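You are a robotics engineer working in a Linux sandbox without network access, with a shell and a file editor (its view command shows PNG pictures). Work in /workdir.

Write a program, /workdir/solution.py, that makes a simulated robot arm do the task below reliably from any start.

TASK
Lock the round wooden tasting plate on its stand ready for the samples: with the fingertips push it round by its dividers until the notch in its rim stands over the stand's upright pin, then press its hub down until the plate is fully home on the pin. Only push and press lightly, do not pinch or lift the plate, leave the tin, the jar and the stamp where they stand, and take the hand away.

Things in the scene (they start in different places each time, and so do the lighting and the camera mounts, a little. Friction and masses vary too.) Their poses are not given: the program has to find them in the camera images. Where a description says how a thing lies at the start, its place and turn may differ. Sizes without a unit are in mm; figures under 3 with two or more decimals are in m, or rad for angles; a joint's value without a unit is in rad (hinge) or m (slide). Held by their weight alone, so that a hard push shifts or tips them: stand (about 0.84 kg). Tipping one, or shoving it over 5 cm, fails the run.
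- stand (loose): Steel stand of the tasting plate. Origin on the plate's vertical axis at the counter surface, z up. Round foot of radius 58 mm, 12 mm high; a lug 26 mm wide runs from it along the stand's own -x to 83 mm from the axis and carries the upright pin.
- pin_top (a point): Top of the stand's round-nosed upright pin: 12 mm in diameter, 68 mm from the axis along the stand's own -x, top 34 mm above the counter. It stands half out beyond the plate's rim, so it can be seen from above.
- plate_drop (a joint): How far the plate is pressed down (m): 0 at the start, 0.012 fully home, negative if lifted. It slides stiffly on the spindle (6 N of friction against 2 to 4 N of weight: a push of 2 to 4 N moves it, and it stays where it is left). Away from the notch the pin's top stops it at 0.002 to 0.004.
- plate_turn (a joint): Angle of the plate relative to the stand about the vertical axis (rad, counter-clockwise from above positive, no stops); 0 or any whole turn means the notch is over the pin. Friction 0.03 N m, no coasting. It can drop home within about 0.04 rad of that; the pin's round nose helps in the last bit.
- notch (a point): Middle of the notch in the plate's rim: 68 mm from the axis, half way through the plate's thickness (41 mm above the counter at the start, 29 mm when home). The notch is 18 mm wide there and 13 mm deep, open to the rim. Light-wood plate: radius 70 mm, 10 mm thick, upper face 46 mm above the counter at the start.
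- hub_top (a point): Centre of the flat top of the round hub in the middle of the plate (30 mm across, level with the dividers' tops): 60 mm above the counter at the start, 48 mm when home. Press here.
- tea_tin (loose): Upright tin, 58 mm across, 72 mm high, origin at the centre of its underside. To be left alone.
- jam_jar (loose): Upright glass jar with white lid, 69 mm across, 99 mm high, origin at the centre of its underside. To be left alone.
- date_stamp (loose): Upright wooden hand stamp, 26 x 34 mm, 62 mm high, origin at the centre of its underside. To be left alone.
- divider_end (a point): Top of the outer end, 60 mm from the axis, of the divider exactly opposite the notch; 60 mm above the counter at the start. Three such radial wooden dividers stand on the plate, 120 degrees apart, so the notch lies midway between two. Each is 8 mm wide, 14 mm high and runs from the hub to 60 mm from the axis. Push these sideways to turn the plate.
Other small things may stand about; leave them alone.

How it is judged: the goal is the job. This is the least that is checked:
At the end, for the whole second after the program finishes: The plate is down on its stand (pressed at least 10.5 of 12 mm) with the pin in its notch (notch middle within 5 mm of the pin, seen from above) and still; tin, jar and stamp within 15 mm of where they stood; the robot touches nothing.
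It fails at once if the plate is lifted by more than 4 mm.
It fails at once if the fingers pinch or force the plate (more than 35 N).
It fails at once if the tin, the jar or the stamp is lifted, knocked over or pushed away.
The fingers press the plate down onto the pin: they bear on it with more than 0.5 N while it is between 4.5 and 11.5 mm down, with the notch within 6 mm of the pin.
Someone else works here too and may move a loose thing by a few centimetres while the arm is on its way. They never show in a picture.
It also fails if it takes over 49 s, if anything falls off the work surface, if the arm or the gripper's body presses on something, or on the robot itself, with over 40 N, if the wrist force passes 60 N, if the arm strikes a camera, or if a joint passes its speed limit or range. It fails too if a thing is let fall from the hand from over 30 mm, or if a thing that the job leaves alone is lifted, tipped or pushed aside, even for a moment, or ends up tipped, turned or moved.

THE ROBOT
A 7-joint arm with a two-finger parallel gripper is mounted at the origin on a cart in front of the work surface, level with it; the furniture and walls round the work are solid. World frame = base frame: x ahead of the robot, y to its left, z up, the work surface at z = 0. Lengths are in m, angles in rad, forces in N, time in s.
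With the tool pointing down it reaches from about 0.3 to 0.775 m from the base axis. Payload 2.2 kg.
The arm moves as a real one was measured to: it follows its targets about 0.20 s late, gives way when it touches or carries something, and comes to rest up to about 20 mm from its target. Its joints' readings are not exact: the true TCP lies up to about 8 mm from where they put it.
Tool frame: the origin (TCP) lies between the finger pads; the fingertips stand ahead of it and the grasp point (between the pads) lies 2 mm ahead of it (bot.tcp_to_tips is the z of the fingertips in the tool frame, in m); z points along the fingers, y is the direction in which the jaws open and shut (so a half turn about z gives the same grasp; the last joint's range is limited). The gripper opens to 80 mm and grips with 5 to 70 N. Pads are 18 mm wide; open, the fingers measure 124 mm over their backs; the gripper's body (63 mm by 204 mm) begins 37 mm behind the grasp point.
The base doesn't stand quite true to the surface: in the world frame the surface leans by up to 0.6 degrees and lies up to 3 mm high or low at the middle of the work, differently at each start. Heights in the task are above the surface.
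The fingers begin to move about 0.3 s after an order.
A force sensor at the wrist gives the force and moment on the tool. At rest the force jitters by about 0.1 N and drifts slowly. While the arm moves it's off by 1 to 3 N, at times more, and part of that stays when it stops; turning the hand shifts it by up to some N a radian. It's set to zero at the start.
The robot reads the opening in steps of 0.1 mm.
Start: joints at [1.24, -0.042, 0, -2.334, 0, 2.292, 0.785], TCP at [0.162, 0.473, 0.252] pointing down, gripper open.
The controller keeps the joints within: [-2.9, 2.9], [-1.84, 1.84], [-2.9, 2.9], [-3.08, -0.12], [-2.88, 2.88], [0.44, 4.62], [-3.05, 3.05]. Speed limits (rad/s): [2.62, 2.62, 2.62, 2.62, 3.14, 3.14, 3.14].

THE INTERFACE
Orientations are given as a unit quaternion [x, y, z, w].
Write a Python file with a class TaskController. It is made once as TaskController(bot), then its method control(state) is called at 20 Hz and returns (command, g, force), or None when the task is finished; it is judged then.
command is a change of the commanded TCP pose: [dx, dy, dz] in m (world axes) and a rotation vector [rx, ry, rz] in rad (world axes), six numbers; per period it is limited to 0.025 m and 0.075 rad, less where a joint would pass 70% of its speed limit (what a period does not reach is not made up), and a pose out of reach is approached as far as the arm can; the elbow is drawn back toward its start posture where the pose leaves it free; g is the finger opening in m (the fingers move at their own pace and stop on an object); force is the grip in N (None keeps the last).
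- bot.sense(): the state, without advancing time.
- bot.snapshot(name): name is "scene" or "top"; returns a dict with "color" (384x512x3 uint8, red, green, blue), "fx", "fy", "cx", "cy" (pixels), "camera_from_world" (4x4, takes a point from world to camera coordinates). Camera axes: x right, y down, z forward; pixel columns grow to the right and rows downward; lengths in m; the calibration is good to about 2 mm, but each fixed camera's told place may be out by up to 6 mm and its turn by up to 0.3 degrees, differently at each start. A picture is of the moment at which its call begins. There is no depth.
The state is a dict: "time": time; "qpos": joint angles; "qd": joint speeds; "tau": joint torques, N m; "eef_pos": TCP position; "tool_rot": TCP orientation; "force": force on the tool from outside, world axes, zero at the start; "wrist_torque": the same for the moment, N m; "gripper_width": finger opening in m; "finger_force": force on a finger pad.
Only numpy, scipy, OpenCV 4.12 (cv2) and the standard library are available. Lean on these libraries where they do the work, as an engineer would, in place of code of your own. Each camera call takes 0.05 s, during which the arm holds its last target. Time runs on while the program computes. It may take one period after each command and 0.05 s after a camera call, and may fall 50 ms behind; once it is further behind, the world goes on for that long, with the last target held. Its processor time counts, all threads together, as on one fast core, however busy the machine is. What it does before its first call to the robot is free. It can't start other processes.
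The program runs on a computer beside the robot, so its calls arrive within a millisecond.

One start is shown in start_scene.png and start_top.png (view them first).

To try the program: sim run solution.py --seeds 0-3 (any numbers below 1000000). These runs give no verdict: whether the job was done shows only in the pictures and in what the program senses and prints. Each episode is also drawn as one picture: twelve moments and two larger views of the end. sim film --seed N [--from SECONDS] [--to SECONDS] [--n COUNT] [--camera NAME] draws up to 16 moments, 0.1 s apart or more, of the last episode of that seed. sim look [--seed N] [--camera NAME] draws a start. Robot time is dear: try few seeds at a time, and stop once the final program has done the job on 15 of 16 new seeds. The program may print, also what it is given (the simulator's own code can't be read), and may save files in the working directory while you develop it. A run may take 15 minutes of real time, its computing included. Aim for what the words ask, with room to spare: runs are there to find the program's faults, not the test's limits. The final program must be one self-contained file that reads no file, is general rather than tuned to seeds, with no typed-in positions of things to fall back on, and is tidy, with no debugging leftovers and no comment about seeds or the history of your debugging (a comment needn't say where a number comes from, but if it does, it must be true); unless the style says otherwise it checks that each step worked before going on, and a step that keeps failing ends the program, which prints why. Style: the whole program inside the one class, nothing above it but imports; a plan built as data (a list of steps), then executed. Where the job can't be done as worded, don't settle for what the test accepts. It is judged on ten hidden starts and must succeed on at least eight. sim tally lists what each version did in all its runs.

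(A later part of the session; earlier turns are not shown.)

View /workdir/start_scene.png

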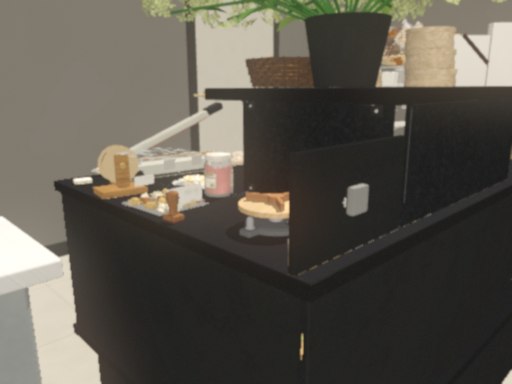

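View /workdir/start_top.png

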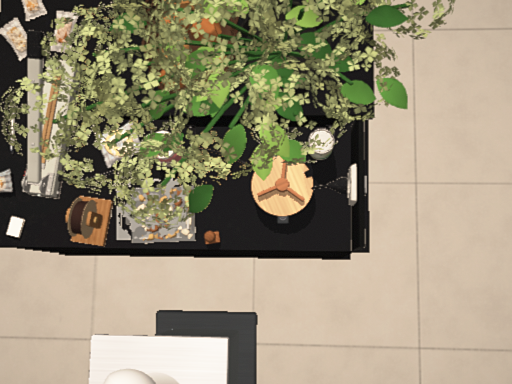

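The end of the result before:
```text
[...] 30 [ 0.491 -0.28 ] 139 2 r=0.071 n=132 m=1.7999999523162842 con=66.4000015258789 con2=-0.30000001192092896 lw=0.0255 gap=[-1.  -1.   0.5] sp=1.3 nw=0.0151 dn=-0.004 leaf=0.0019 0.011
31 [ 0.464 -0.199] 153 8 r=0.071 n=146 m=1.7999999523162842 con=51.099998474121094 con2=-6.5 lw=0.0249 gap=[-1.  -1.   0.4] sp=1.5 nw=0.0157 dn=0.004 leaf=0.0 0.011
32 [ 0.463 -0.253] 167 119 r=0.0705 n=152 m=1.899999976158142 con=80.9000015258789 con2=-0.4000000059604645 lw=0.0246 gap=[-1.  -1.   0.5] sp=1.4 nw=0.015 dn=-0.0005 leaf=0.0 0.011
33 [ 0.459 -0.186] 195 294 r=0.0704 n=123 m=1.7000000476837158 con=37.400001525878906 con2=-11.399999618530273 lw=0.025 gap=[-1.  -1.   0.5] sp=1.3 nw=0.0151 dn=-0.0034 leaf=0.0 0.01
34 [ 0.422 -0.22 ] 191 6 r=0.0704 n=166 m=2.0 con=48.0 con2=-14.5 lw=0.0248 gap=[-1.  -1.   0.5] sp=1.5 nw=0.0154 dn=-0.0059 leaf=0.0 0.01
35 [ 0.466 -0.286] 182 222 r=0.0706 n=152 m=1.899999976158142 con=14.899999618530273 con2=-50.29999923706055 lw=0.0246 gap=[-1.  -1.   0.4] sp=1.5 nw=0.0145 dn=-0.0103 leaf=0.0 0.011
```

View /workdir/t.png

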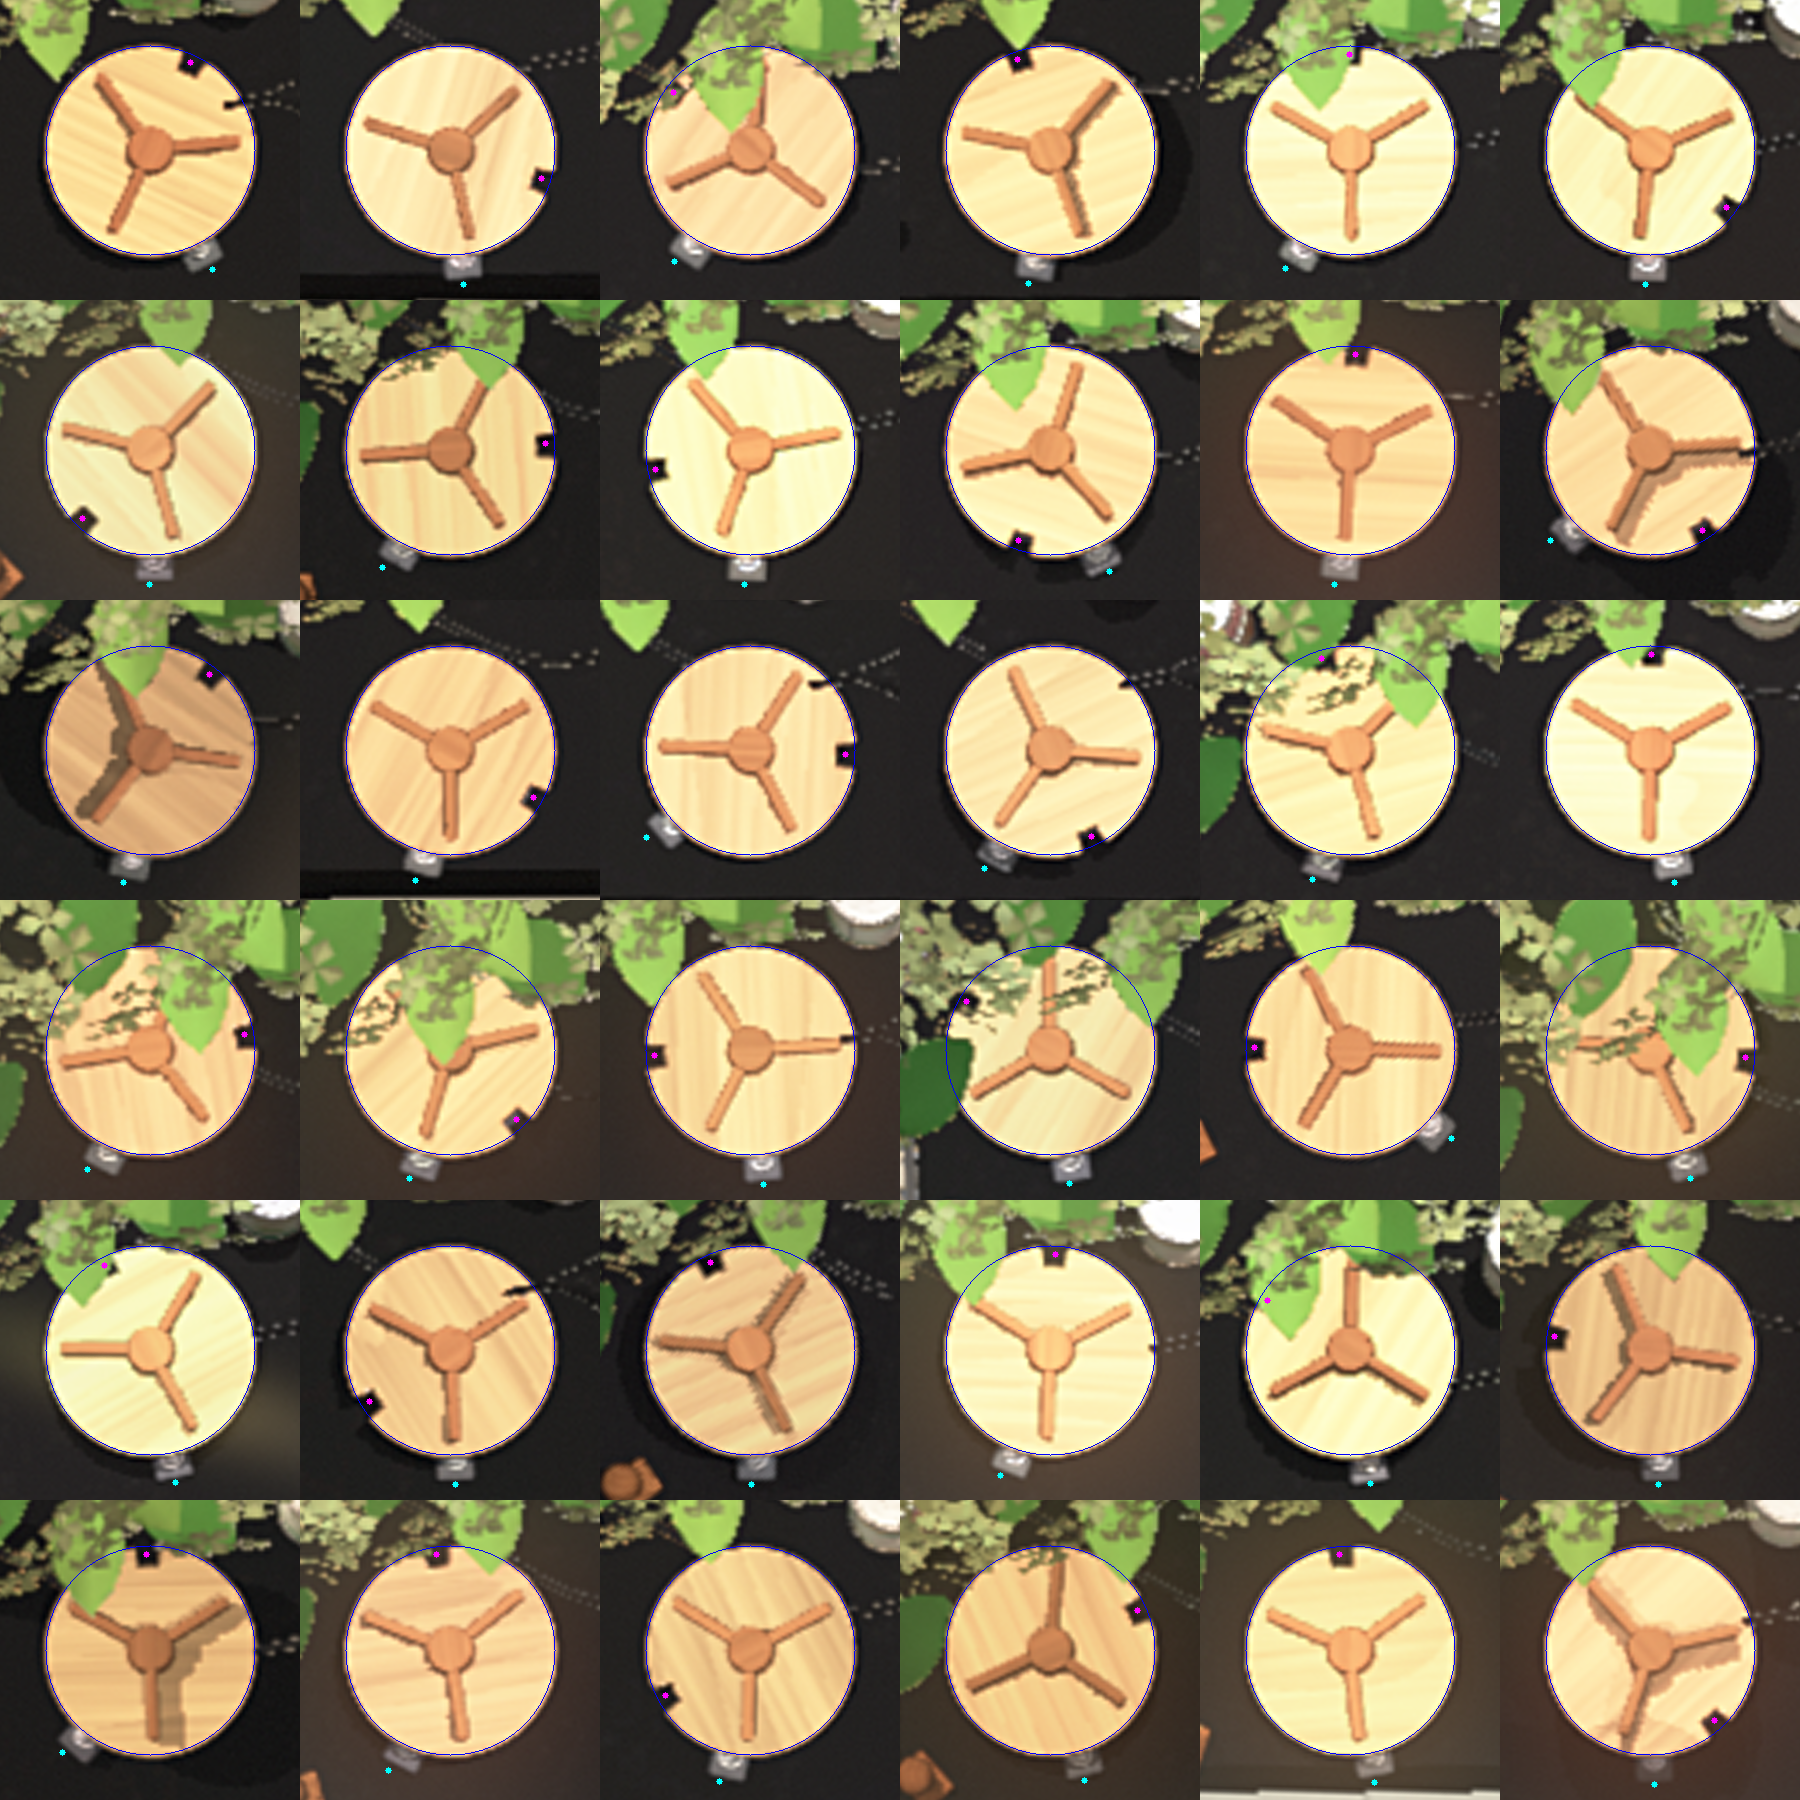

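```bash
cd /workdir; mkdir -p logs; cat vis.py > exp.py; cat >> exp.py <<'E'
import pickle
from scipy.spatial.transform import Rotation as Rot
class TaskController(Vis):
    def __init__(s,bot):
        s.bot=bot;s.st=bot.sense();s.ref=s.st['eef_pos'].copy();s.cmd=s.ref.copy();s.bias=np.zeros(3)
        s.rref=Rot.from_quat(s.st['tool_rot']);s.rcmd=s.rref;s.rb=np.zeros(3);s.hist=[(s.ref,s.rref)]*5
        s.log=[];s.shots=[];s.g=s.run();s.ki=0
    def control(s,st):
        s.st=st
        try: next(s.g)
        except StopIteration:
            pickle.dump((s.log,s.shots),open('/workdir/logs/exp.pkl','wb'));return None
        s.hist=s.hist[1:]+[(s.ref.copy(),s.rref)]
        s.bias+=s.ki*(s.hist[0][0]-st['eef_pos'])
        re=(s.hist[0][1]*Rot.from_quat(st['tool_rot']).inv()).as_rotvec();s.rb+=s.ki*re
        c=s.ref+s.bias;r=Rot.from_rotvec(s.rb)*s.rref
        d=np.r_[c-s.cmd,(r*s.rcmd.inv()).as_rotvec()];s.cmd=c;s.rcmd=r
        s.log.append(np.r_[st['time'],s.ref,s.cmd,st['eef_pos'],st['force'],re,st['qpos']])
        return d,0.0,20
    def path(s,f,T,rot=None):
        n=int(T/.05);r0=s.rref
        for i in range(1,n+1):
            u=i/n;u=u*u*(3-2*u);s.ref=np.array(f(u))
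            if rot is not None:s.rref=Rot.from_rotvec(u*(rot*r0.inv()).as_rotvec())*r0
            yield
    def line(s,p,T):
        a=s.ref.copy();yield from s.path(lambda u:a+u*(np.array(p)-a),T)
    def wait(s,T):
        for i in range(int(T/.05)):yield
    def look(s):
        t=s.bot.snapshot('top');s.shots.append((t,s.bot.snapshot('scene')))
        c=s.find_centre(t);r=c,s.find_pin(t,c),s.find_notch(t,c);print(s.st['time'],r);return r
    def run(s):
        c,p,n=s.look()
        R=Rot.from_euler('z',-15,degrees=True)*Rot.from_euler('y',-8,degrees=True)*Rot.from_matrix([[0,1,0],[1,0,0],[0,0,-1]])
        park=np.array([.24,-.26,.11]);a=s.ref.copy()
        pol=lambda p:np.array([np.hypot(*p[:2]),np.arctan2(p[1],p[0]),p[2]])
        A,B=pol(a),pol(park)
        def f(u):
            r=A[0]+(B[0]-A[0])*min(1,2*u);t=A[1]+(B[1]-A[1])*u;return [r*np.cos(t),r*np.sin(t),A[2]+(B[2]-A[2])*u**4]
        yield from s.path(f,3.0,R);yield from s.wait(.6)
        s.ki=.1;yield from s.wait(.6)
        c,p,n=s.look()
        s.ki=0;yield from s.line([*c,.095],1.3);yield from s.wait(.4);s.ki=.1;yield from s.wait(1.2)
        f0=s.st['force'].copy()
        while s.ref[2]>.055 and s.st['force'][2]-f0[2]<2.5:
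            s.ref=s.ref-[0,0,.0006];yield
        z=s.st['eef_pos'][2];print('touch',s.st['time'],z)
        s.shots.append((None,s.bot.snapshot('scene')))
        yield from s.line([*c,z+.015],.5)
        e=s.wrap(p-n);g=np.sign(e);d=n+s.DIVIDERS;st=d-g*.8;st=st[np.argmin(np.abs(s.wrap(st-(np.pi-g*.8))))]
        P=lambda a,z:[*(c+.047*s.unit(a)),z]
        yield from s.line(P(st,z+.015),.7);yield from s.wait(.7)
        yield from s.line(P(st,z-.008),.7);yield from s.wait(.7)
        yield from s.path(lambda u:P(st+g*1.4*u,z-.008),2.0);yield from s.wait(1.5)
        s.shots.append((s.bot.snapshot('top'),s.bot.snapshot('scene')))
        yield from s.path(lambda u:P(st+g*(1.4+.05*u),z-.008),.5);yield from s.wait(1.0)
        print('end angle',st+g*1.45,g)
        yield from s.line(P(st+g*1.3,z-.008),.4);yield from s.line(P(st+g*1.3,z+.025),.5)
        yield from s.line(park,1.2);yield from s.wait(.4);s.look()
E
sim run exp.py --seeds 0; python3 -c "import matplotlib; print(1)"; ls pics
```

```text
seed 0: ran (21.25 s)
  peaks (forces smoothed over 0.04 s; joint_speed as a share of its limit): {'wrist_N': 4.69, 'joint_speed': 0.71}
  printed:
    0.0 (array([ 0.50365319, -0.25259052]), np.float64(2.5447582786567904), np.float64(7.208209810736581))
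    4.2 (array([ 0.50365433, -0.25259108]), np.float64(2.5447006382587194), np.float64(7.208209810736581))
    touch 9.15 0.07548029029682568
    end angle 10.999802464326372 1.0
    19.85 (array([ 0.52882713, -0.27145343]), np.float64(3.0854443268694727), np.float64(1.4748032179352084))
seed 0 drawn, picture: /workdir/pics/film_37_0.png
1 run
film_37_0.png
look_1.png
look_2.png
look_3.png
look_4.png
look_5.png
look_6.png
Traceback (most recent call last):
  File "<string>", line 1, in <module>
    import matplotlib; print(1)
    ^^^^^^^^^^^^^^^^^
ModuleNotFoundError: No module named 'matplotlib'
```

View /workdir/pics/film_37_0.png

```bash
cd /workdir; python3 -c "
import pickle,numpy as np
np.set_printoptions(suppress=True,linewidth=200,precision=1,floatmode='fixed')
L,S=pickle.load(open('logs/exp.pkl','rb'));L=np.array(L)
for i,l in enumerate(L):
  if i%3==0 or 7.4<l[0]<9.4: print('%.2f'%l[0],l[1:4]*1e3,(l[4:7]-l[1:4])*1e3,(l[7:10]-l[1:4])*1e3,l[10:13],l[13:16]*1e3)
"
```

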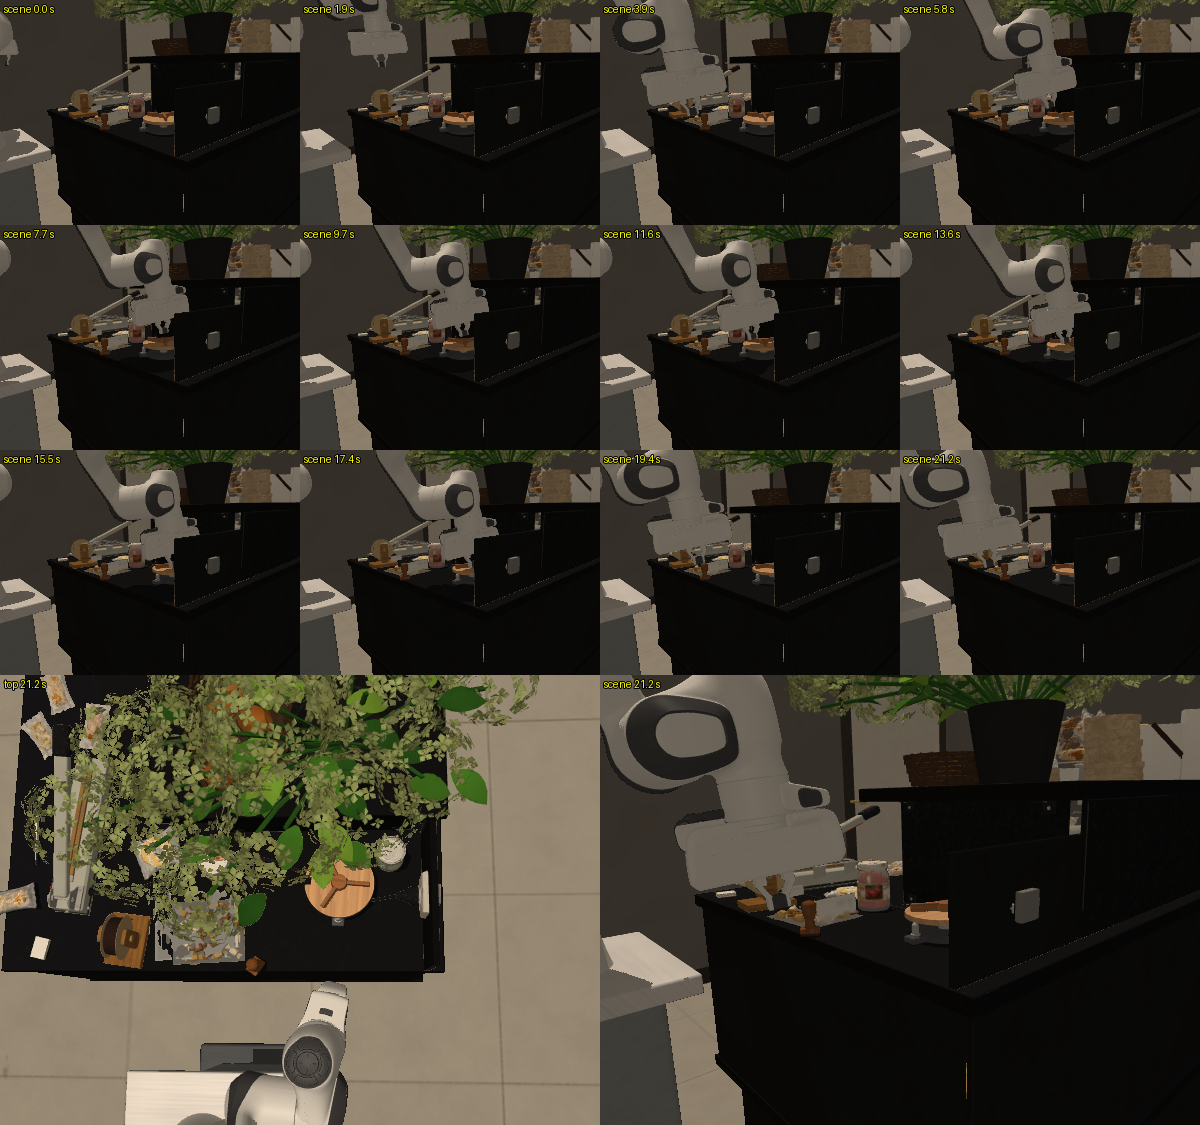

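```text
0.00 [162.4 470.3 247.5] [0.0 0.0 0.0] [-0.7  0.5  0.0] [0.0 0.0 0.0] [0.0 0.0 0.0]
0.25 [172.7 462.9 247.5] [0.0 0.0 0.0] [-11.0   7.8  -0.0] [-0.1  0.0 -0.0] [-0.0 -0.0  0.0]
0.40 [193.5 446.9 247.5] [0.0 0.0 0.0] [-28.9  22.4  -0.5] [-1.6  0.5  0.6] [ 0.8 -1.6  6.2]
0.55 [221.6 421.8 247.5] [0.0 0.0 0.0] [-42.9  39.5  -3.0] [-1.1  1.4 -1.5] [ 5.5 -7.2 13.5]
0.70 [253.7 387.5 247.4] [0.0 0.0 0.0] [-47.8  55.7  -5.5] [-1.7  0.7 -0.1] [ 12.6 -12.0  18.2]
0.85 [285.8 344.1 247.3] [0.0 0.0 0.0] [-45.8  70.1  -5.9] [ 0.1 -1.0  0.0] [ 18.3 -15.2  21.9]
1.00 [314.3 292.7 247.0] [0.0 0.0 0.0] [-38.6  82.6  -5.0] [ 0.7  1.1 -1.4] [ 20.8 -17.2  24.8]
1.15 [336.0 235.1 246.3] [0.0 0.0 0.0] [-27.0  92.0  -3.9] [ 1.4  0.8 -0.2] [ 22.8 -19.3  27.1]
1.30 [348.5 174.0 244.7] [0.0 0.0 0.0] [-11.8  97.0  -2.5] [-1.7  0.1 -0.7] [ 25.1 -22.5  29.1]
1.45 [350.6 112.5 241.8] [0.0 0.0 0.0] [ 5.0 96.7 -0.3] [ 0.6 -1.8 -0.3] [ 27.2 -27.4  30.9]
1.60 [349.6  54.9 237.0] [0.0 0.0 0.0] [14.3 90.2  2.9] [0.9 1.5 0.9] [ 27.9 -34.0  32.3]
1.75 [353.8   0.7 229.7] [0.0 0.0 0.0] [ 7.8 81.8  7.2] [-0.4  1.0 -0.4] [ 24.1 -39.6  32.8]
1.90 [350.0 -52.0 219.5] [0.0 0.0 0.0] [ 9.3 78.6 13.5] [ 0.8 -0.5  0.2] [ 10.9 -36.1  30.8]
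2.05 [ 339.1 -101.1  206.1] [0.0 0.0 0.0] [16.8 75.0 19.3] [2.4 0.6 0.8] [  2.6 -33.2  28.3]
2.20 [ 322.8 -144.9  189.8] [0.0 0.0 0.0] [24.3 68.5 24.6] [-1.4 -1.1  0.5] [ -3.0 -31.5  26.5]
2.35 [ 303.4 -182.1  171.5] [0.0 0.0 0.0] [28.6 60.2 30.4] [ 0.3  0.2 -0.3] [-11.2 -25.7  25.0]
2.50 [ 283.3 -212.0  152.6] [0.0 0.0 0.0] [29.7 50.9 33.7] [-0.9 -0.5 -0.3] [-19.2 -18.8  23.9]
2.65 [ 264.8 -234.6  134.8] [0.0 0.0 0.0] [27.9 41.7 33.6] [ 0.2 -0.4  0.7] [-26.7 -12.4  23.0]
2.80 [ 250.4 -250.0  120.5] [0.0 0.0 0.0] [23.2 32.5 29.8] [ 1.0  0.0 -1.4] [-33.1  -6.9  22.1]
2.95 [ 241.7 -258.4  111.8] [0.0 0.0 0.0] [12.9 21.1 22.2] [ 0.2 -0.2  0.8] [-28.7  -5.6  18.4]
3.10 [ 240.0 -260.0  110.0] [0.0 0.0 0.0] [ 1.5 10.8 11.5] [-0.2  0.8  0.3] [-27.3  -6.5  15.0]
3.25 [ 240.0 -260.0  110.0] [0.0 0.0 0.0] [-3.2  6.2  5.1] [-0.6 -0.3  0.2] [-23.6 -11.0  10.4]
3.40 [ 240.0 -260.0  110.0] [0.0 0.0 0.0] [-3.2  6.1  3.3] [-0.5  0.0  0.4] [-19.2 -15.4   6.6]
3.55 [ 240.0 -260.0  110.0] [0.0 0.0 0.0] [-3.1  6.0  2.9] [-0.4  0.1  0.1] [-17.6 -16.8   5.6]
3.70 [ 240.0 -260.0  110.0] [ 0.6 -1.2 -0.6] [-3.2  5.8  2.9] [-0.5  0.2  0.3] [-17.7 -16.5   5.5]
3.85 [ 240.0 -260.0  110.0] [ 1.5 -2.8 -1.5] [-2.8  5.2  3.0] [-0.1  0.2  0.3] [-17.0 -13.0   5.5]
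4.00 [ 240.0 -260.0  110.0] [ 2.2 -4.2 -2.3] [-2.0  4.0  2.5] [-0.9  0.5  0.1] [-14.9  -6.5   4.7]
4.15 [ 240.0 -260.0  110.0] [ 2.6 -5.2 -2.9] [-1.1  3.1  1.6] [-0.4 -0.1  0.1] [-11.8  -2.3   3.1]
4.40 [ 249.7 -259.7  109.4] [ 2.6 -5.2 -2.9] [-10.2   2.0   0.6] [-0.8  0.3  0.0] [-6.3 -1.7  0.4]
4.55 [ 275.6 -259.0  108.0] [ 2.6 -5.2 -2.9] [-33.6   1.9   1.2] [-0.6  1.0 -0.3] [-10.5   3.1   4.2]
4.70 [ 312.9 -258.0  105.9] [ 2.6 -5.2 -2.9] [-57.9   2.8   1.2] [-1.3 -1.3  0.6] [-27.2  14.1   9.4]
4.85 [ 356.6 -256.7  103.4] [ 2.6 -5.2 -2.9] [-82.5   3.7   0.6] [-0.2 -0.6 -0.3] [-32.3  11.3   3.2]
5.00 [ 402.0 -255.4  100.8] [ 2.6 -5.2 -2.9] [-107.5    1.9    2.2] [ 0.1 -0.6 -0.0] [-20.6   7.1 -13.4]
5.15 [ 444.1 -254.3   98.4] [ 2.6 -5.2 -2.9] [-120.4   -1.7    8.0] [-4.3 -1.4 -2.2] [  7.7  13.6 -18.6]
5.30 [ 478.2 -253.3   96.5] [ 2.6 -5.2 -2.9] [-113.7    0.3   13.9] [ 0.4 -1.1 -0.4] [ 24.7  19.1 -22.8]
5.45 [ 499.2 -252.7   95.3] [ 2.6 -5.2 -2.9] [-96.5   3.3  15.8] [-0.6  0.1  0.6] [ 25.9  18.2 -23.4]
5.60 [ 503.7 -252.6   95.0] [ 2.6 -5.2 -2.9] [-73.0   4.2  13.5] [0.0 0.5 0.8] [ 19.1  16.2 -21.8]
5.75 [ 503.7 -252.6   95.0] [ 2.6 -5.2 -2.9] [-58.9   2.7   8.9] [ 0.3 -0.2  0.7] [  9.6  15.1 -19.0]
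5.90 [ 503.7 -252.6   95.0] [ 2.6 -5.2 -2.9] [-55.7   0.4   4.1] [-0.4 -0.7  0.4] [  4.3  12.7 -17.1]
6.05 [ 503.7 -252.6   95.0] [13.7 -5.1 -3.3] [-55.2  -0.2   2.1] [-0.6  0.2  0.1] [  2.6  11.0 -16.5]
6.20 [ 503.7 -252.6   95.0] [29.8 -5.0 -3.9] [-52.4  -0.8   2.2] [-1.5 -0.1  0.3] [  4.8   8.6 -14.9]
6.35 [ 503.7 -252.6   95.0] [43.5 -4.7 -4.9] [-41.3  -1.2   3.8] [-1.4 -0.2  0.7] [  6.7   6.7 -11.0]
6.50 [ 503.7 -252.6   95.0] [53.0 -4.2 -6.1] [-26.9  -1.3   4.3] [-1.8 -0.3 -0.4] [ 6.1  5.4 -7.2]
6.65 [ 503.7 -252.6   95.0] [58.5 -4.0 -7.2] [-14.3  -0.5   2.9] [ 0.4 -0.1  0.0] [ 2.9  3.5 -4.5]
6.80 [ 503.7 -252.6   95.0] [60.9 -4.0 -7.6] [-5.7 -0.1  0.8] [-0.6 -0.2 -0.2] [-1.2  1.9 -2.4]
6.95 [ 503.7 -252.6   95.0] [61.6 -3.8 -7.5] [-0.9 -0.5 -1.3] [-0.6  0.1  0.4] [-4.1  0.9 -0.7]
7.10 [ 503.7 -252.6   95.0] [61.2 -3.7 -6.8] [ 2.2 -0.3 -2.7] [-0.4  0.3  0.4] [-4.2 -0.5 -0.1]
7.25 [ 503.7 -252.6   93.2] [60.2 -3.8 -5.9] [ 4.0  0.7 -1.2] [-0.5  0.4 -0.2] [-2.4 -2.1 -0.5]
7.40 [ 503.7 -252.6   91.4] [58.9 -4.1 -5.2] [4.1 0.8 0.7] [-0.5  0.3  0.4] [ 0.2 -2.5 -0.6]
7.45 [ 503.7 -252.6   90.8] [58.6 -4.1 -5.1] [3.8 0.6 1.2] [-0.6  0.5  0.1] [ 0.9 -2.4 -0.4]
7.50 [ 503.7 -252.6   90.2] [58.2 -4.2 -5.0] [3.5 0.3 1.6] [-0.5  0.2  0.3] [ 1.5 -2.3 -0.2]
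7.55 [ 503.7 -252.6   89.6] [57.9 -4.1 -5.0] [ 3.1 -0.1  1.9] [-0.1  0.3  0.0] [ 1.9 -2.1 -0.0]
7.60 [ 503.7 -252.6   89.0] [57.6 -4.1 -4.9] [ 2.8 -0.5  2.2] [-0.4  0.3 -0.2] [ 2.1 -1.9  0.2]
7.65 [ 503.7 -252.6   88.4] [57.4 -4.0 -4.9] [ 2.4 -0.8  2.3] [-0.7  0.0  0.0] [ 2.1 -1.6  0.4]
7.70 [ 503.7 -252.6   87.8] [57.2 -3.9 -4.9] [ 2.0 -1.0  2.4] [-0.5  0.4 -0.2] [ 2.0 -1.4  0.5]
7.75 [ 503.7 -252.6   87.2] [57.0 -3.8 -4.9] [ 1.7 -1.1  2.4] [-0.8  0.3  0.2] [ 1.8 -1.2  0.6]
7.80 [ 503.7 -252.6   86.6] [56.9 -3.7 -4.9] [ 1.4 -1.2  2.4] [-0.2  0.5  0.2] [ 1.5 -1.0  0.6]
7.85 [ 503.7 -252.6   86.0] [56.7 -3.6 -4.9] [ 1.1 -1.2  2.4] [-0.2  0.2  0.3] [ 1.2 -0.9  0.6]
7.90 [ 503.7 -252.6   85.4] [56.7 -3.5 -4.9] [ 0.9 -1.1  2.3] [-0.4  0.5  0.5] [ 0.8 -0.7  0.5]
7.95 [ 503.7 -252.6   84.8] [56.6 -3.4 -4.9] [ 0.7 -0.9  2.3] [-0.5  0.3  0.3] [ 0.5 -0.7  0.4]
8.00 [ 503.7 -252.6   84.2] [56.5 -3.3 -4.9] [ 0.5 -0.7  2.3] [-0.7  0.0  0.1] [ 0.2 -0.6  0.3]
8.05 [ 503.7 -252.6   83.6] [56.5 -3.3 -4.9] [ 0.3 -0.5  2.2] [-0.5  0.4 -0.1] [-0.1 -0.6  0.2]
8.10 [ 503.7 -252.6   83.0] [56.5 -3.2 -4.9] [ 0.1 -0.3  2.2] [-0.3  0.3  0.4] [-0.3 -0.6  0.0]
8.15 [ 503.7 -252.6   82.4] [56.5 -3.2 -4.9] [-0.0 -0.1  2.2] [-0.8 -0.1  0.1] [-0.4 -0.7 -0.1]
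8.20 [ 503.7 -252.6   81.8] [56.5 -3.2 -4.8] [-0.2  0.2  2.2] [-0.7  0.3  0.2] [-0.6 -0.7 -0.3]
8.25 [ 503.7 -252.6   81.2] [56.5 -3.3 -4.8] [-0.4  0.4  2.2] [-0.4 -0.1  0.2] [-0.7 -0.8 -0.4]
8.30 [ 503.7 -252.6   80.6] [56.6 -3.3 -4.8] [-0.5  0.5  2.2] [-0.2 -0.0  0.2] [-0.7 -0.8 -0.5]
8.35 [ 503.7 -252.6   80.0] [56.7 -3.4 -4.8] [-0.6  0.6  2.2] [-0.8 -0.3  0.6] [-0.7 -0.9 -0.6]
8.40 [ 503.7 -252.6   79.4] [56.7 -3.5 -4.8] [-0.7  0.7  2.3] [-0.5 -0.0  0.6] [-0.6 -0.9 -0.6]
8.45 [ 503.7 -252.6   78.8] [56.8 -3.5 -4.8] [-0.8  0.7  2.3] [-0.9  0.1  0.4] [-0.5 -0.9 -0.6]
8.50 [ 503.7 -252.6   78.2] [56.9 -3.6 -4.7] [-0.7  0.7  2.3] [-0.4  0.2  0.2] [-0.3 -0.9 -0.6]
8.55 [ 503.7 -252.6   77.6] [57.0 -3.7 -4.7] [-0.7  0.6  2.4] [-0.4  0.0  0.1] [-0.2 -0.9 -0.6]
8.60 [ 503.7 -252.6   77.0] [57.0 -3.7 -4.7] [-0.7  0.6  2.4] [-0.3 -0.0 -0.0] [-0.1 -0.9 -0.6]
8.65 [ 503.7 -252.6   76.4] [57.1 -3.8 -4.8] [-0.6  0.5  2.5] [-0.5 -0.6 -0.2] [-0.0 -0.8 -0.5]
8.70 [ 503.7 -252.6   75.8] [57.1 -3.8 -4.8] [-0.5  0.4  2.5] [-0.5 -0.2  0.3] [ 0.0 -0.8 -0.5]
8.75 [ 503.7 -252.6   75.2] [57.2 -3.8 -4.8] [-0.5  0.3  2.5] [-0.1  0.3  0.3] [ 0.1 -0.7 -0.5]
8.80 [ 503.7 -252.6   74.6] [57.2 -3.9 -4.8] [-0.4  0.3  2.5] [-0.2  0.2  0.1] [ 0.1 -0.7 -0.4]
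8.85 [ 503.7 -252.6   74.0] [57.2 -3.9 -4.8] [-0.2  0.2  2.6] [-1.7  0.7  2.3] [ 0.1 -0.4 -0.4]
8.90 [ 503.7 -252.6   73.4] [57.3 -3.9 -4.9] [-0.1  0.2  3.0] [-1.9  0.6  2.7] [ 0.4 -0.3 -0.2]
8.95 [ 503.7 -252.6   72.8] [57.3 -3.9 -5.0] [-0.2  0.2  3.6] [-2.1  0.7  2.7] [ 0.9 -0.4 -0.1]
9.00 [ 503.7 -252.6   72.2] [57.3 -4.0 -5.2] [-0.2  0.2  4.1] [-1.8  0.6  3.1] [ 1.6 -0.4 -0.1]
9.05 [ 503.7 -252.6   71.6] [57.3 -4.0 -5.4] [-0.2  0.2  4.6] [-2.0  0.5  3.0] [ 2.4 -0.4 -0.0]
9.10 [ 503.7 -252.6   71.0] [57.3 -4.0 -5.6] [-0.2  0.2  4.9] [-2.0  0.7  3.0] [ 3.0 -0.3 -0.1]
9.15 [ 503.7 -252.6   71.5] [57.4 -4.0 -5.9] [-0.2  0.2  3.9] [-1.6  0.7  3.2] [ 3.5 -0.4 -0.1]
9.25 [ 503.7 -252.6   73.0] [57.4 -4.0 -6.1] [-0.2  0.3  1.4] [-1.7  0.5  3.7] [ 4.0 -0.4 -0.2]
9.30 [ 503.7 -252.6   75.2] [57.4 -4.1 -6.4] [ 0.0  0.1 -1.1] [-2.3  0.7  4.4] [ 3.9  0.3 -0.1]
9.35 [ 503.7 -252.6   77.9] [57.4 -4.1 -6.6] [ 0.1  0.1 -3.9] [-2.4  0.9  4.5] [3.6 0.4 0.1]
9.40 [ 503.7 -252.6   80.7] [57.4 -4.1 -6.9] [ 0.1  0.1 -6.7] [-1.6  0.4  2.3] [ 3.1 -0.1  0.3]
9.55 [ 503.7 -252.6   88.5] [57.3 -4.1 -6.7] [  0.4   0.1 -13.2] [-0.3  0.1 -0.5] [ 0.0 -0.4  2.4]
9.70 [ 502.9 -252.7   90.5] [56.9 -4.1 -5.2] [  2.4  -0.2 -10.0] [-0.3  0.4 -0.3] [0.0 2.9 4.3]
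9.85 [ 493.1 -253.9   90.5] [56.2 -3.8 -3.6] [13.4  0.0 -4.3] [-0.4  0.3  0.5] [1.5 6.8 6.2]
10.00 [ 477.7 -255.9   90.5] [54.5 -3.1 -2.9] [27.3  0.0 -1.7] [ 0.2  0.9 -0.1] [ 0.3  8.3 11.4]
10.15 [ 463.3 -257.7   90.5] [51.2 -2.5 -2.3] [31.7  0.6 -2.4] [ 0.3  1.6 -0.8] [-10.8   4.3  18.6]
10.30 [ 457.0 -258.5   90.5] [47.9 -1.9 -1.3] [20.6 -1.1 -3.7] [-0.2 -0.5  0.6] [-20.1  -6.7  20.6]
10.45 [ 457.0 -258.5   90.5] [46.0 -0.9 -0.3] [ 4.7 -3.4 -3.0] [-1.1  0.6 -0.3] [-21.4 -10.6  18.4]
10.60 [ 457.0 -258.5   90.5] [46.4  0.0  0.4] [-3.2 -2.7 -1.7] [-0.3 -0.4  0.3] [-16.3  -9.7  12.5]
10.75 [ 457.0 -258.5   90.5] [47.7  0.3  0.6] [-4.7  0.0 -0.3] [-0.5 -0.4  0.6] [-8.9 -9.1  1.9]
10.90 [ 457.0 -258.5   90.5] [49.1 -0.1  0.4] [-4.4  1.4  1.0] [-0.2  0.0  0.1] [-2.6 -7.6 -6.2]
11.05 [ 457.0 -258.5   89.0] [50.4 -0.5  0.0] [-4.1  1.2  2.9] [-0.2  0.2 -0.0] [ 0.8 -5.7 -9.8]
11.20 [ 457.0 -258.5   82.9] [51.5 -0.8 -0.5] [-3.9  1.1  9.1] [-0.9  0.3 -0.3] [  3.5  -4.6 -13.1]
11.35 [ 457.0 -258.5   75.1] [52.7 -1.0 -1.8] [-4.2  0.3 16.2] [-0.8 -0.0  0.4] [ 10.0  -3.7 -16.4]
11.50 [ 457.0 -258.5   68.9] [54.3 -0.9 -4.2] [-5.9 -0.6 17.2] [-0.5 -0.3 -1.4] [ 17.4  -4.8 -14.1]
11.65 [ 457.0 -258.5   67.5] [56.4 -1.0 -6.5] [-7.4  1.1 10.3] [-0.4  0.0  0.8] [ 17.7  -7.1 -11.3]
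11.80 [ 457.0 -258.5   67.5] [58.5 -1.6 -8.0] [-6.4  2.5  3.6] [-0.9  0.2  0.0] [12.0 -7.3 -8.1]
11.95 [ 457.0 -258.5   67.5] [59.9 -2.4 -8.5] [-3.7  2.4  0.8] [ 0.3 -0.2 -0.3] [ 5.1 -2.7 -5.0]
12.10 [ 457.0 -258.5   67.5] [60.5 -2.9 -8.5] [-1.3  1.4 -0.1] [-0.5  0.1 -0.2] [ 0.2  2.7 -2.4]
12.25 [ 457.0 -258.5   67.5] [60.5 -3.1 -8.4] [ 0.3  0.5 -0.6] [-0.5  0.5  0.1] [-2.7  6.4 -0.6]
12.40 [ 457.2 -259.5   67.5] [60.3 -3.2 -8.1] [ 0.9  1.2 -0.9] [-0.9  0.4  0.0] [-4.2  8.4 -0.1]
12.55 [ 457.7 -262.4   67.5] [59.9 -3.3 -7.9] [ 0.9  3.8 -0.9] [-0.6  0.5  0.3] [-4.7  9.5  0.2]
12.70 [ 458.8 -266.7   67.5] [59.4 -3.6 -7.7] [ 0.5  6.9 -0.5] [-0.7 -0.2  0.1] [-4.0 11.3  2.0]
12.85 [ 460.9 -272.1   67.5] [58.8 -4.2 -7.6] [-0.5  9.2  0.1] [-0.9  0.4  0.2] [-1.2 11.6  6.2]
13.00 [ 464.0 -277.9   67.5] [58.3 -4.9 -7.8] [-2.6 10.2  0.5] [-0.3 -0.4  0.1] [ 3.0  9.2 13.3]
13.15 [ 468.3 -283.6   67.5] [58.1 -5.6 -8.0] [-5.1  9.8  0.8] [-0.4  1.4  0.2] [ 7.4  7.0 15.7]
13.30 [ 473.6 -288.7   67.5] [58.3 -6.5 -8.1] [-8.3 10.1  0.1] [-0.3  1.9  0.4] [ 7.8  6.5 10.3]
13.45 [ 479.5 -292.9   67.5] [59.0 -7.2 -8.0] [-10.7   7.8  -0.2] [-1.3  2.6  1.8] [10.0  6.5  4.5]
13.60 [ 485.6 -296.0   67.5] [60.0 -7.5 -8.0] [-11.3   4.7  -0.1] [-1.6  1.6 -0.1] [9.9 5.3 1.4]
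13.75 [ 491.4 -298.0   67.5] [60.9 -7.4 -8.0] [-10.5   2.0   0.0] [-1.9  1.2  0.6] [7.7 2.4 0.3]
13.90 [ 496.2 -299.0   67.5] [61.6 -7.0 -8.0] [-8.6  0.0  0.0] [-2.6  0.2  0.9] [ 5.1  0.2 -0.1]
14.05 [ 499.7 -299.4   67.5] [61.9 -6.4 -8.0] [-5.8 -1.3  0.0] [-2.5  0.9  0.9] [ 3.2 -0.4 -0.4]
14.20 [ 501.4 -299.5   67.5] [61.9 -5.7 -8.0] [-2.4 -2.0  0.0] [-2.2  0.5  1.1] [ 2.1 -0.2 -0.3]
14.35 [ 501.5 -299.5   67.5] [61.6 -5.1 -8.0] [ 0.9 -2.2 -0.1] [-2.1  0.2  1.2] [1.4 0.2 0.1]
14.50 [ 501.5 -299.5   67.5] [61.0 -4.4 -7.9] [ 2.1 -2.2 -0.1] [-2.2  0.2  1.5] [0.9 0.7 0.4]
14.65 [ 501.5 -299.5   67.5] [60.4 -3.8 -7.9] [ 2.1 -2.2 -0.2] [-2.3  0.0  1.4] [0.6 0.6 0.7]
14.80 [ 501.5 -299.5   67.5] [59.8 -3.1 -7.9] [ 2.1 -2.2 -0.2] [-2.3 -0.0  1.4] [0.5 0.6 0.9]
14.95 [ 501.5 -299.5   67.5] [59.1 -2.5 -7.8] [ 2.1 -2.2 -0.2] [-2.3 -0.0  1.3] [0.4 0.6 1.0]
15.10 [ 501.5 -299.5   67.5] [58.5 -1.8 -7.8] [ 2.1 -2.2 -0.2] [-2.2  0.0  1.4] [0.3 0.6 1.0]
15.25 [ 501.5 -299.5   67.5] [57.9 -1.2 -7.7] [ 2.1 -2.2 -0.2] [-2.2 -0.0  1.5] [0.3 0.6 1.0]
15.40 [ 501.5 -299.5   67.5] [57.2 -0.5 -7.7] [ 2.1 -2.2 -0.2] [-2.2 -0.1  1.4] [0.3 0.6 1.0]
15.55 [ 501.5 -299.5   67.5] [56.6  0.1 -7.6] [ 2.1 -2.1 -0.2] [-2.2 -0.4  1.3] [0.3 0.5 1.0]
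15.70 [ 501.5 -299.5   67.5] [56.0  0.7 -7.6] [ 2.1 -2.0 -0.2] [-1.7 -0.4  1.2] [0.1 0.4 0.8]
15.95 [ 501.7 -299.6   67.5] [55.4  1.1 -7.4] [ 1.5 -0.4 -0.8] [-0.5  0.4  0.0] [-1.2 -0.9 -1.4]
16.10 [ 502.7 -299.6   67.5] [54.9  1.1 -7.1] [ 0.6  0.5 -1.1] [-0.3  0.2  0.2] [-1.7 -1.4 -2.9]
16.25 [ 503.6 -299.6   67.5] [54.5  0.9 -6.8] [-0.3  0.7 -1.1] [-0.5  0.1  0.1] [-1.9 -1.5 -3.0]
16.40 [ 503.9 -299.6   67.5] [54.4  0.7 -6.5] [-0.5  0.8 -1.1] [-0.7  0.0  0.2] [-2.1 -1.5 -2.9]
16.55 [ 503.9 -299.6   67.5] [54.5  0.4 -6.1] [-0.4  0.9 -1.1] [-0.6  0.2  0.1] [-2.3 -1.5 -2.9]
16.70 [ 503.9 -299.6   67.5] [54.6  0.2 -5.8] [-0.4  0.9 -1.1] [-0.5  0.2  0.1] [-2.4 -1.5 -2.8]
16.85 [ 503.9 -299.6   67.5] [54.8 -0.1 -5.5] [-0.4  0.9 -1.1] [-0.6  0.2  0.2] [-2.4 -1.5 -2.8]
17.00 [ 503.9 -299.6   67.5] [54.9 -0.4 -5.2] [-0.4  0.9 -1.1] [-0.6  0.1  0.2] [-2.4 -1.5 -2.8]
17.15 [ 503.9 -299.6   67.5] [55.0 -0.6 -4.8] [-0.4  0.9 -1.1] [-0.6  0.1  0.1] [-2.4 -1.5 -2.8]
17.30 [ 503.9 -299.6   67.5] [55.2 -0.9 -4.5] [-0.4  0.9 -1.1] [-0.6  0.1  0.1] [-2.4 -1.5 -2.8]
17.45 [ 502.8 -299.5   67.5] [55.3 -1.2 -4.2] [ 0.7  0.8 -1.1] [-0.5  0.2  0.2] [-2.4 -1.5 -2.8]
17.60 [ 499.1 -299.3   67.5] [55.4 -1.4 -3.9] [ 4.4  0.5 -1.1] [-0.6  0.1  0.1] [-2.4 -1.5 -2.8]
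17.75 [ 496.8 -299.1   67.5] [54.9 -1.6 -3.6] [ 6.6  0.4 -1.1] [-0.5  0.1  0.1] [-2.4 -1.5 -2.8]
17.90 [ 496.8 -299.1   74.6] [53.3 -1.7 -3.2] [ 6.4  0.2 -8.3] [-0.4  0.5 -0.0] [-2.5 -1.6 -2.4]
18.05 [ 496.8 -299.1   88.9] [51.5 -1.7 -2.5] [  5.4  -0.7 -22.3] [-0.7  0.1 -0.3] [-3.8 -1.8  0.9]
18.20 [ 496.8 -299.1   99.6] [49.9 -1.4  0.0] [  5.7  -1.0 -25.1] [-1.0 -1.2 -1.5] [-10.6   6.9   9.2]
18.35 [ 491.3 -298.3  100.7] [48.1 -0.9  2.6] [ 11.5  -2.7 -10.8] [0.3 0.1 1.5] [-12.0  18.1  11.3]
18.50 [ 465.7 -294.4  101.6] [46.7 -0.2  3.2] [33.9 -6.8 -0.6] [-0.0 -0.3  0.3] [-4.4 17.4  9.1]
18.65 [ 425.2 -288.2  103.1] [44.5  0.4  2.5] [60.1 -9.8  0.9] [ 0.2  0.8 -1.0] [0.0 4.2 5.0]
18.80 [ 376.8 -280.8  104.9] [40.6  1.3  1.6] [ 78.1 -13.4   0.7] [0.7 2.4 1.2] [-4.1 -7.2  2.9]
18.95 [ 327.2 -273.3  106.8] [35.6  3.2  0.4] [ 83.1 -17.9   2.6] [ 0.5  1.8 -0.7] [-12.1   0.3   3.1]
19.10 [ 283.3 -266.6  108.4] [31.3  6.3 -1.9] [ 72.6 -20.4   6.3] [-1.1 -1.2  0.6] [-14.5  12.9   4.8]
19.25 [ 252.0 -261.8  109.6] [29.4  9.6 -4.9] [ 47.8 -17.1   8.7] [-4.4 -0.5  0.8] [-9.0 15.0  8.2]
19.40 [ 240.0 -260.0  110.0] [30.9 11.5 -7.4] [11.3 -6.9  6.1] [-1.6 -0.6 -2.3] [-1.6 -0.9 10.5]
19.55 [ 240.0 -260.0  110.0] [35.8 10.7 -8.2] [-17.6   5.7   0.8] [-1.9  0.1 -1.0] [ -2.1 -14.8   9.8]
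19.70 [ 240.0 -260.0  110.0] [42.4  7.4 -7.8] [-22.4  12.6  -2.1] [-0.8  0.3 -0.4] [ -5.9 -15.8   4.2]
```

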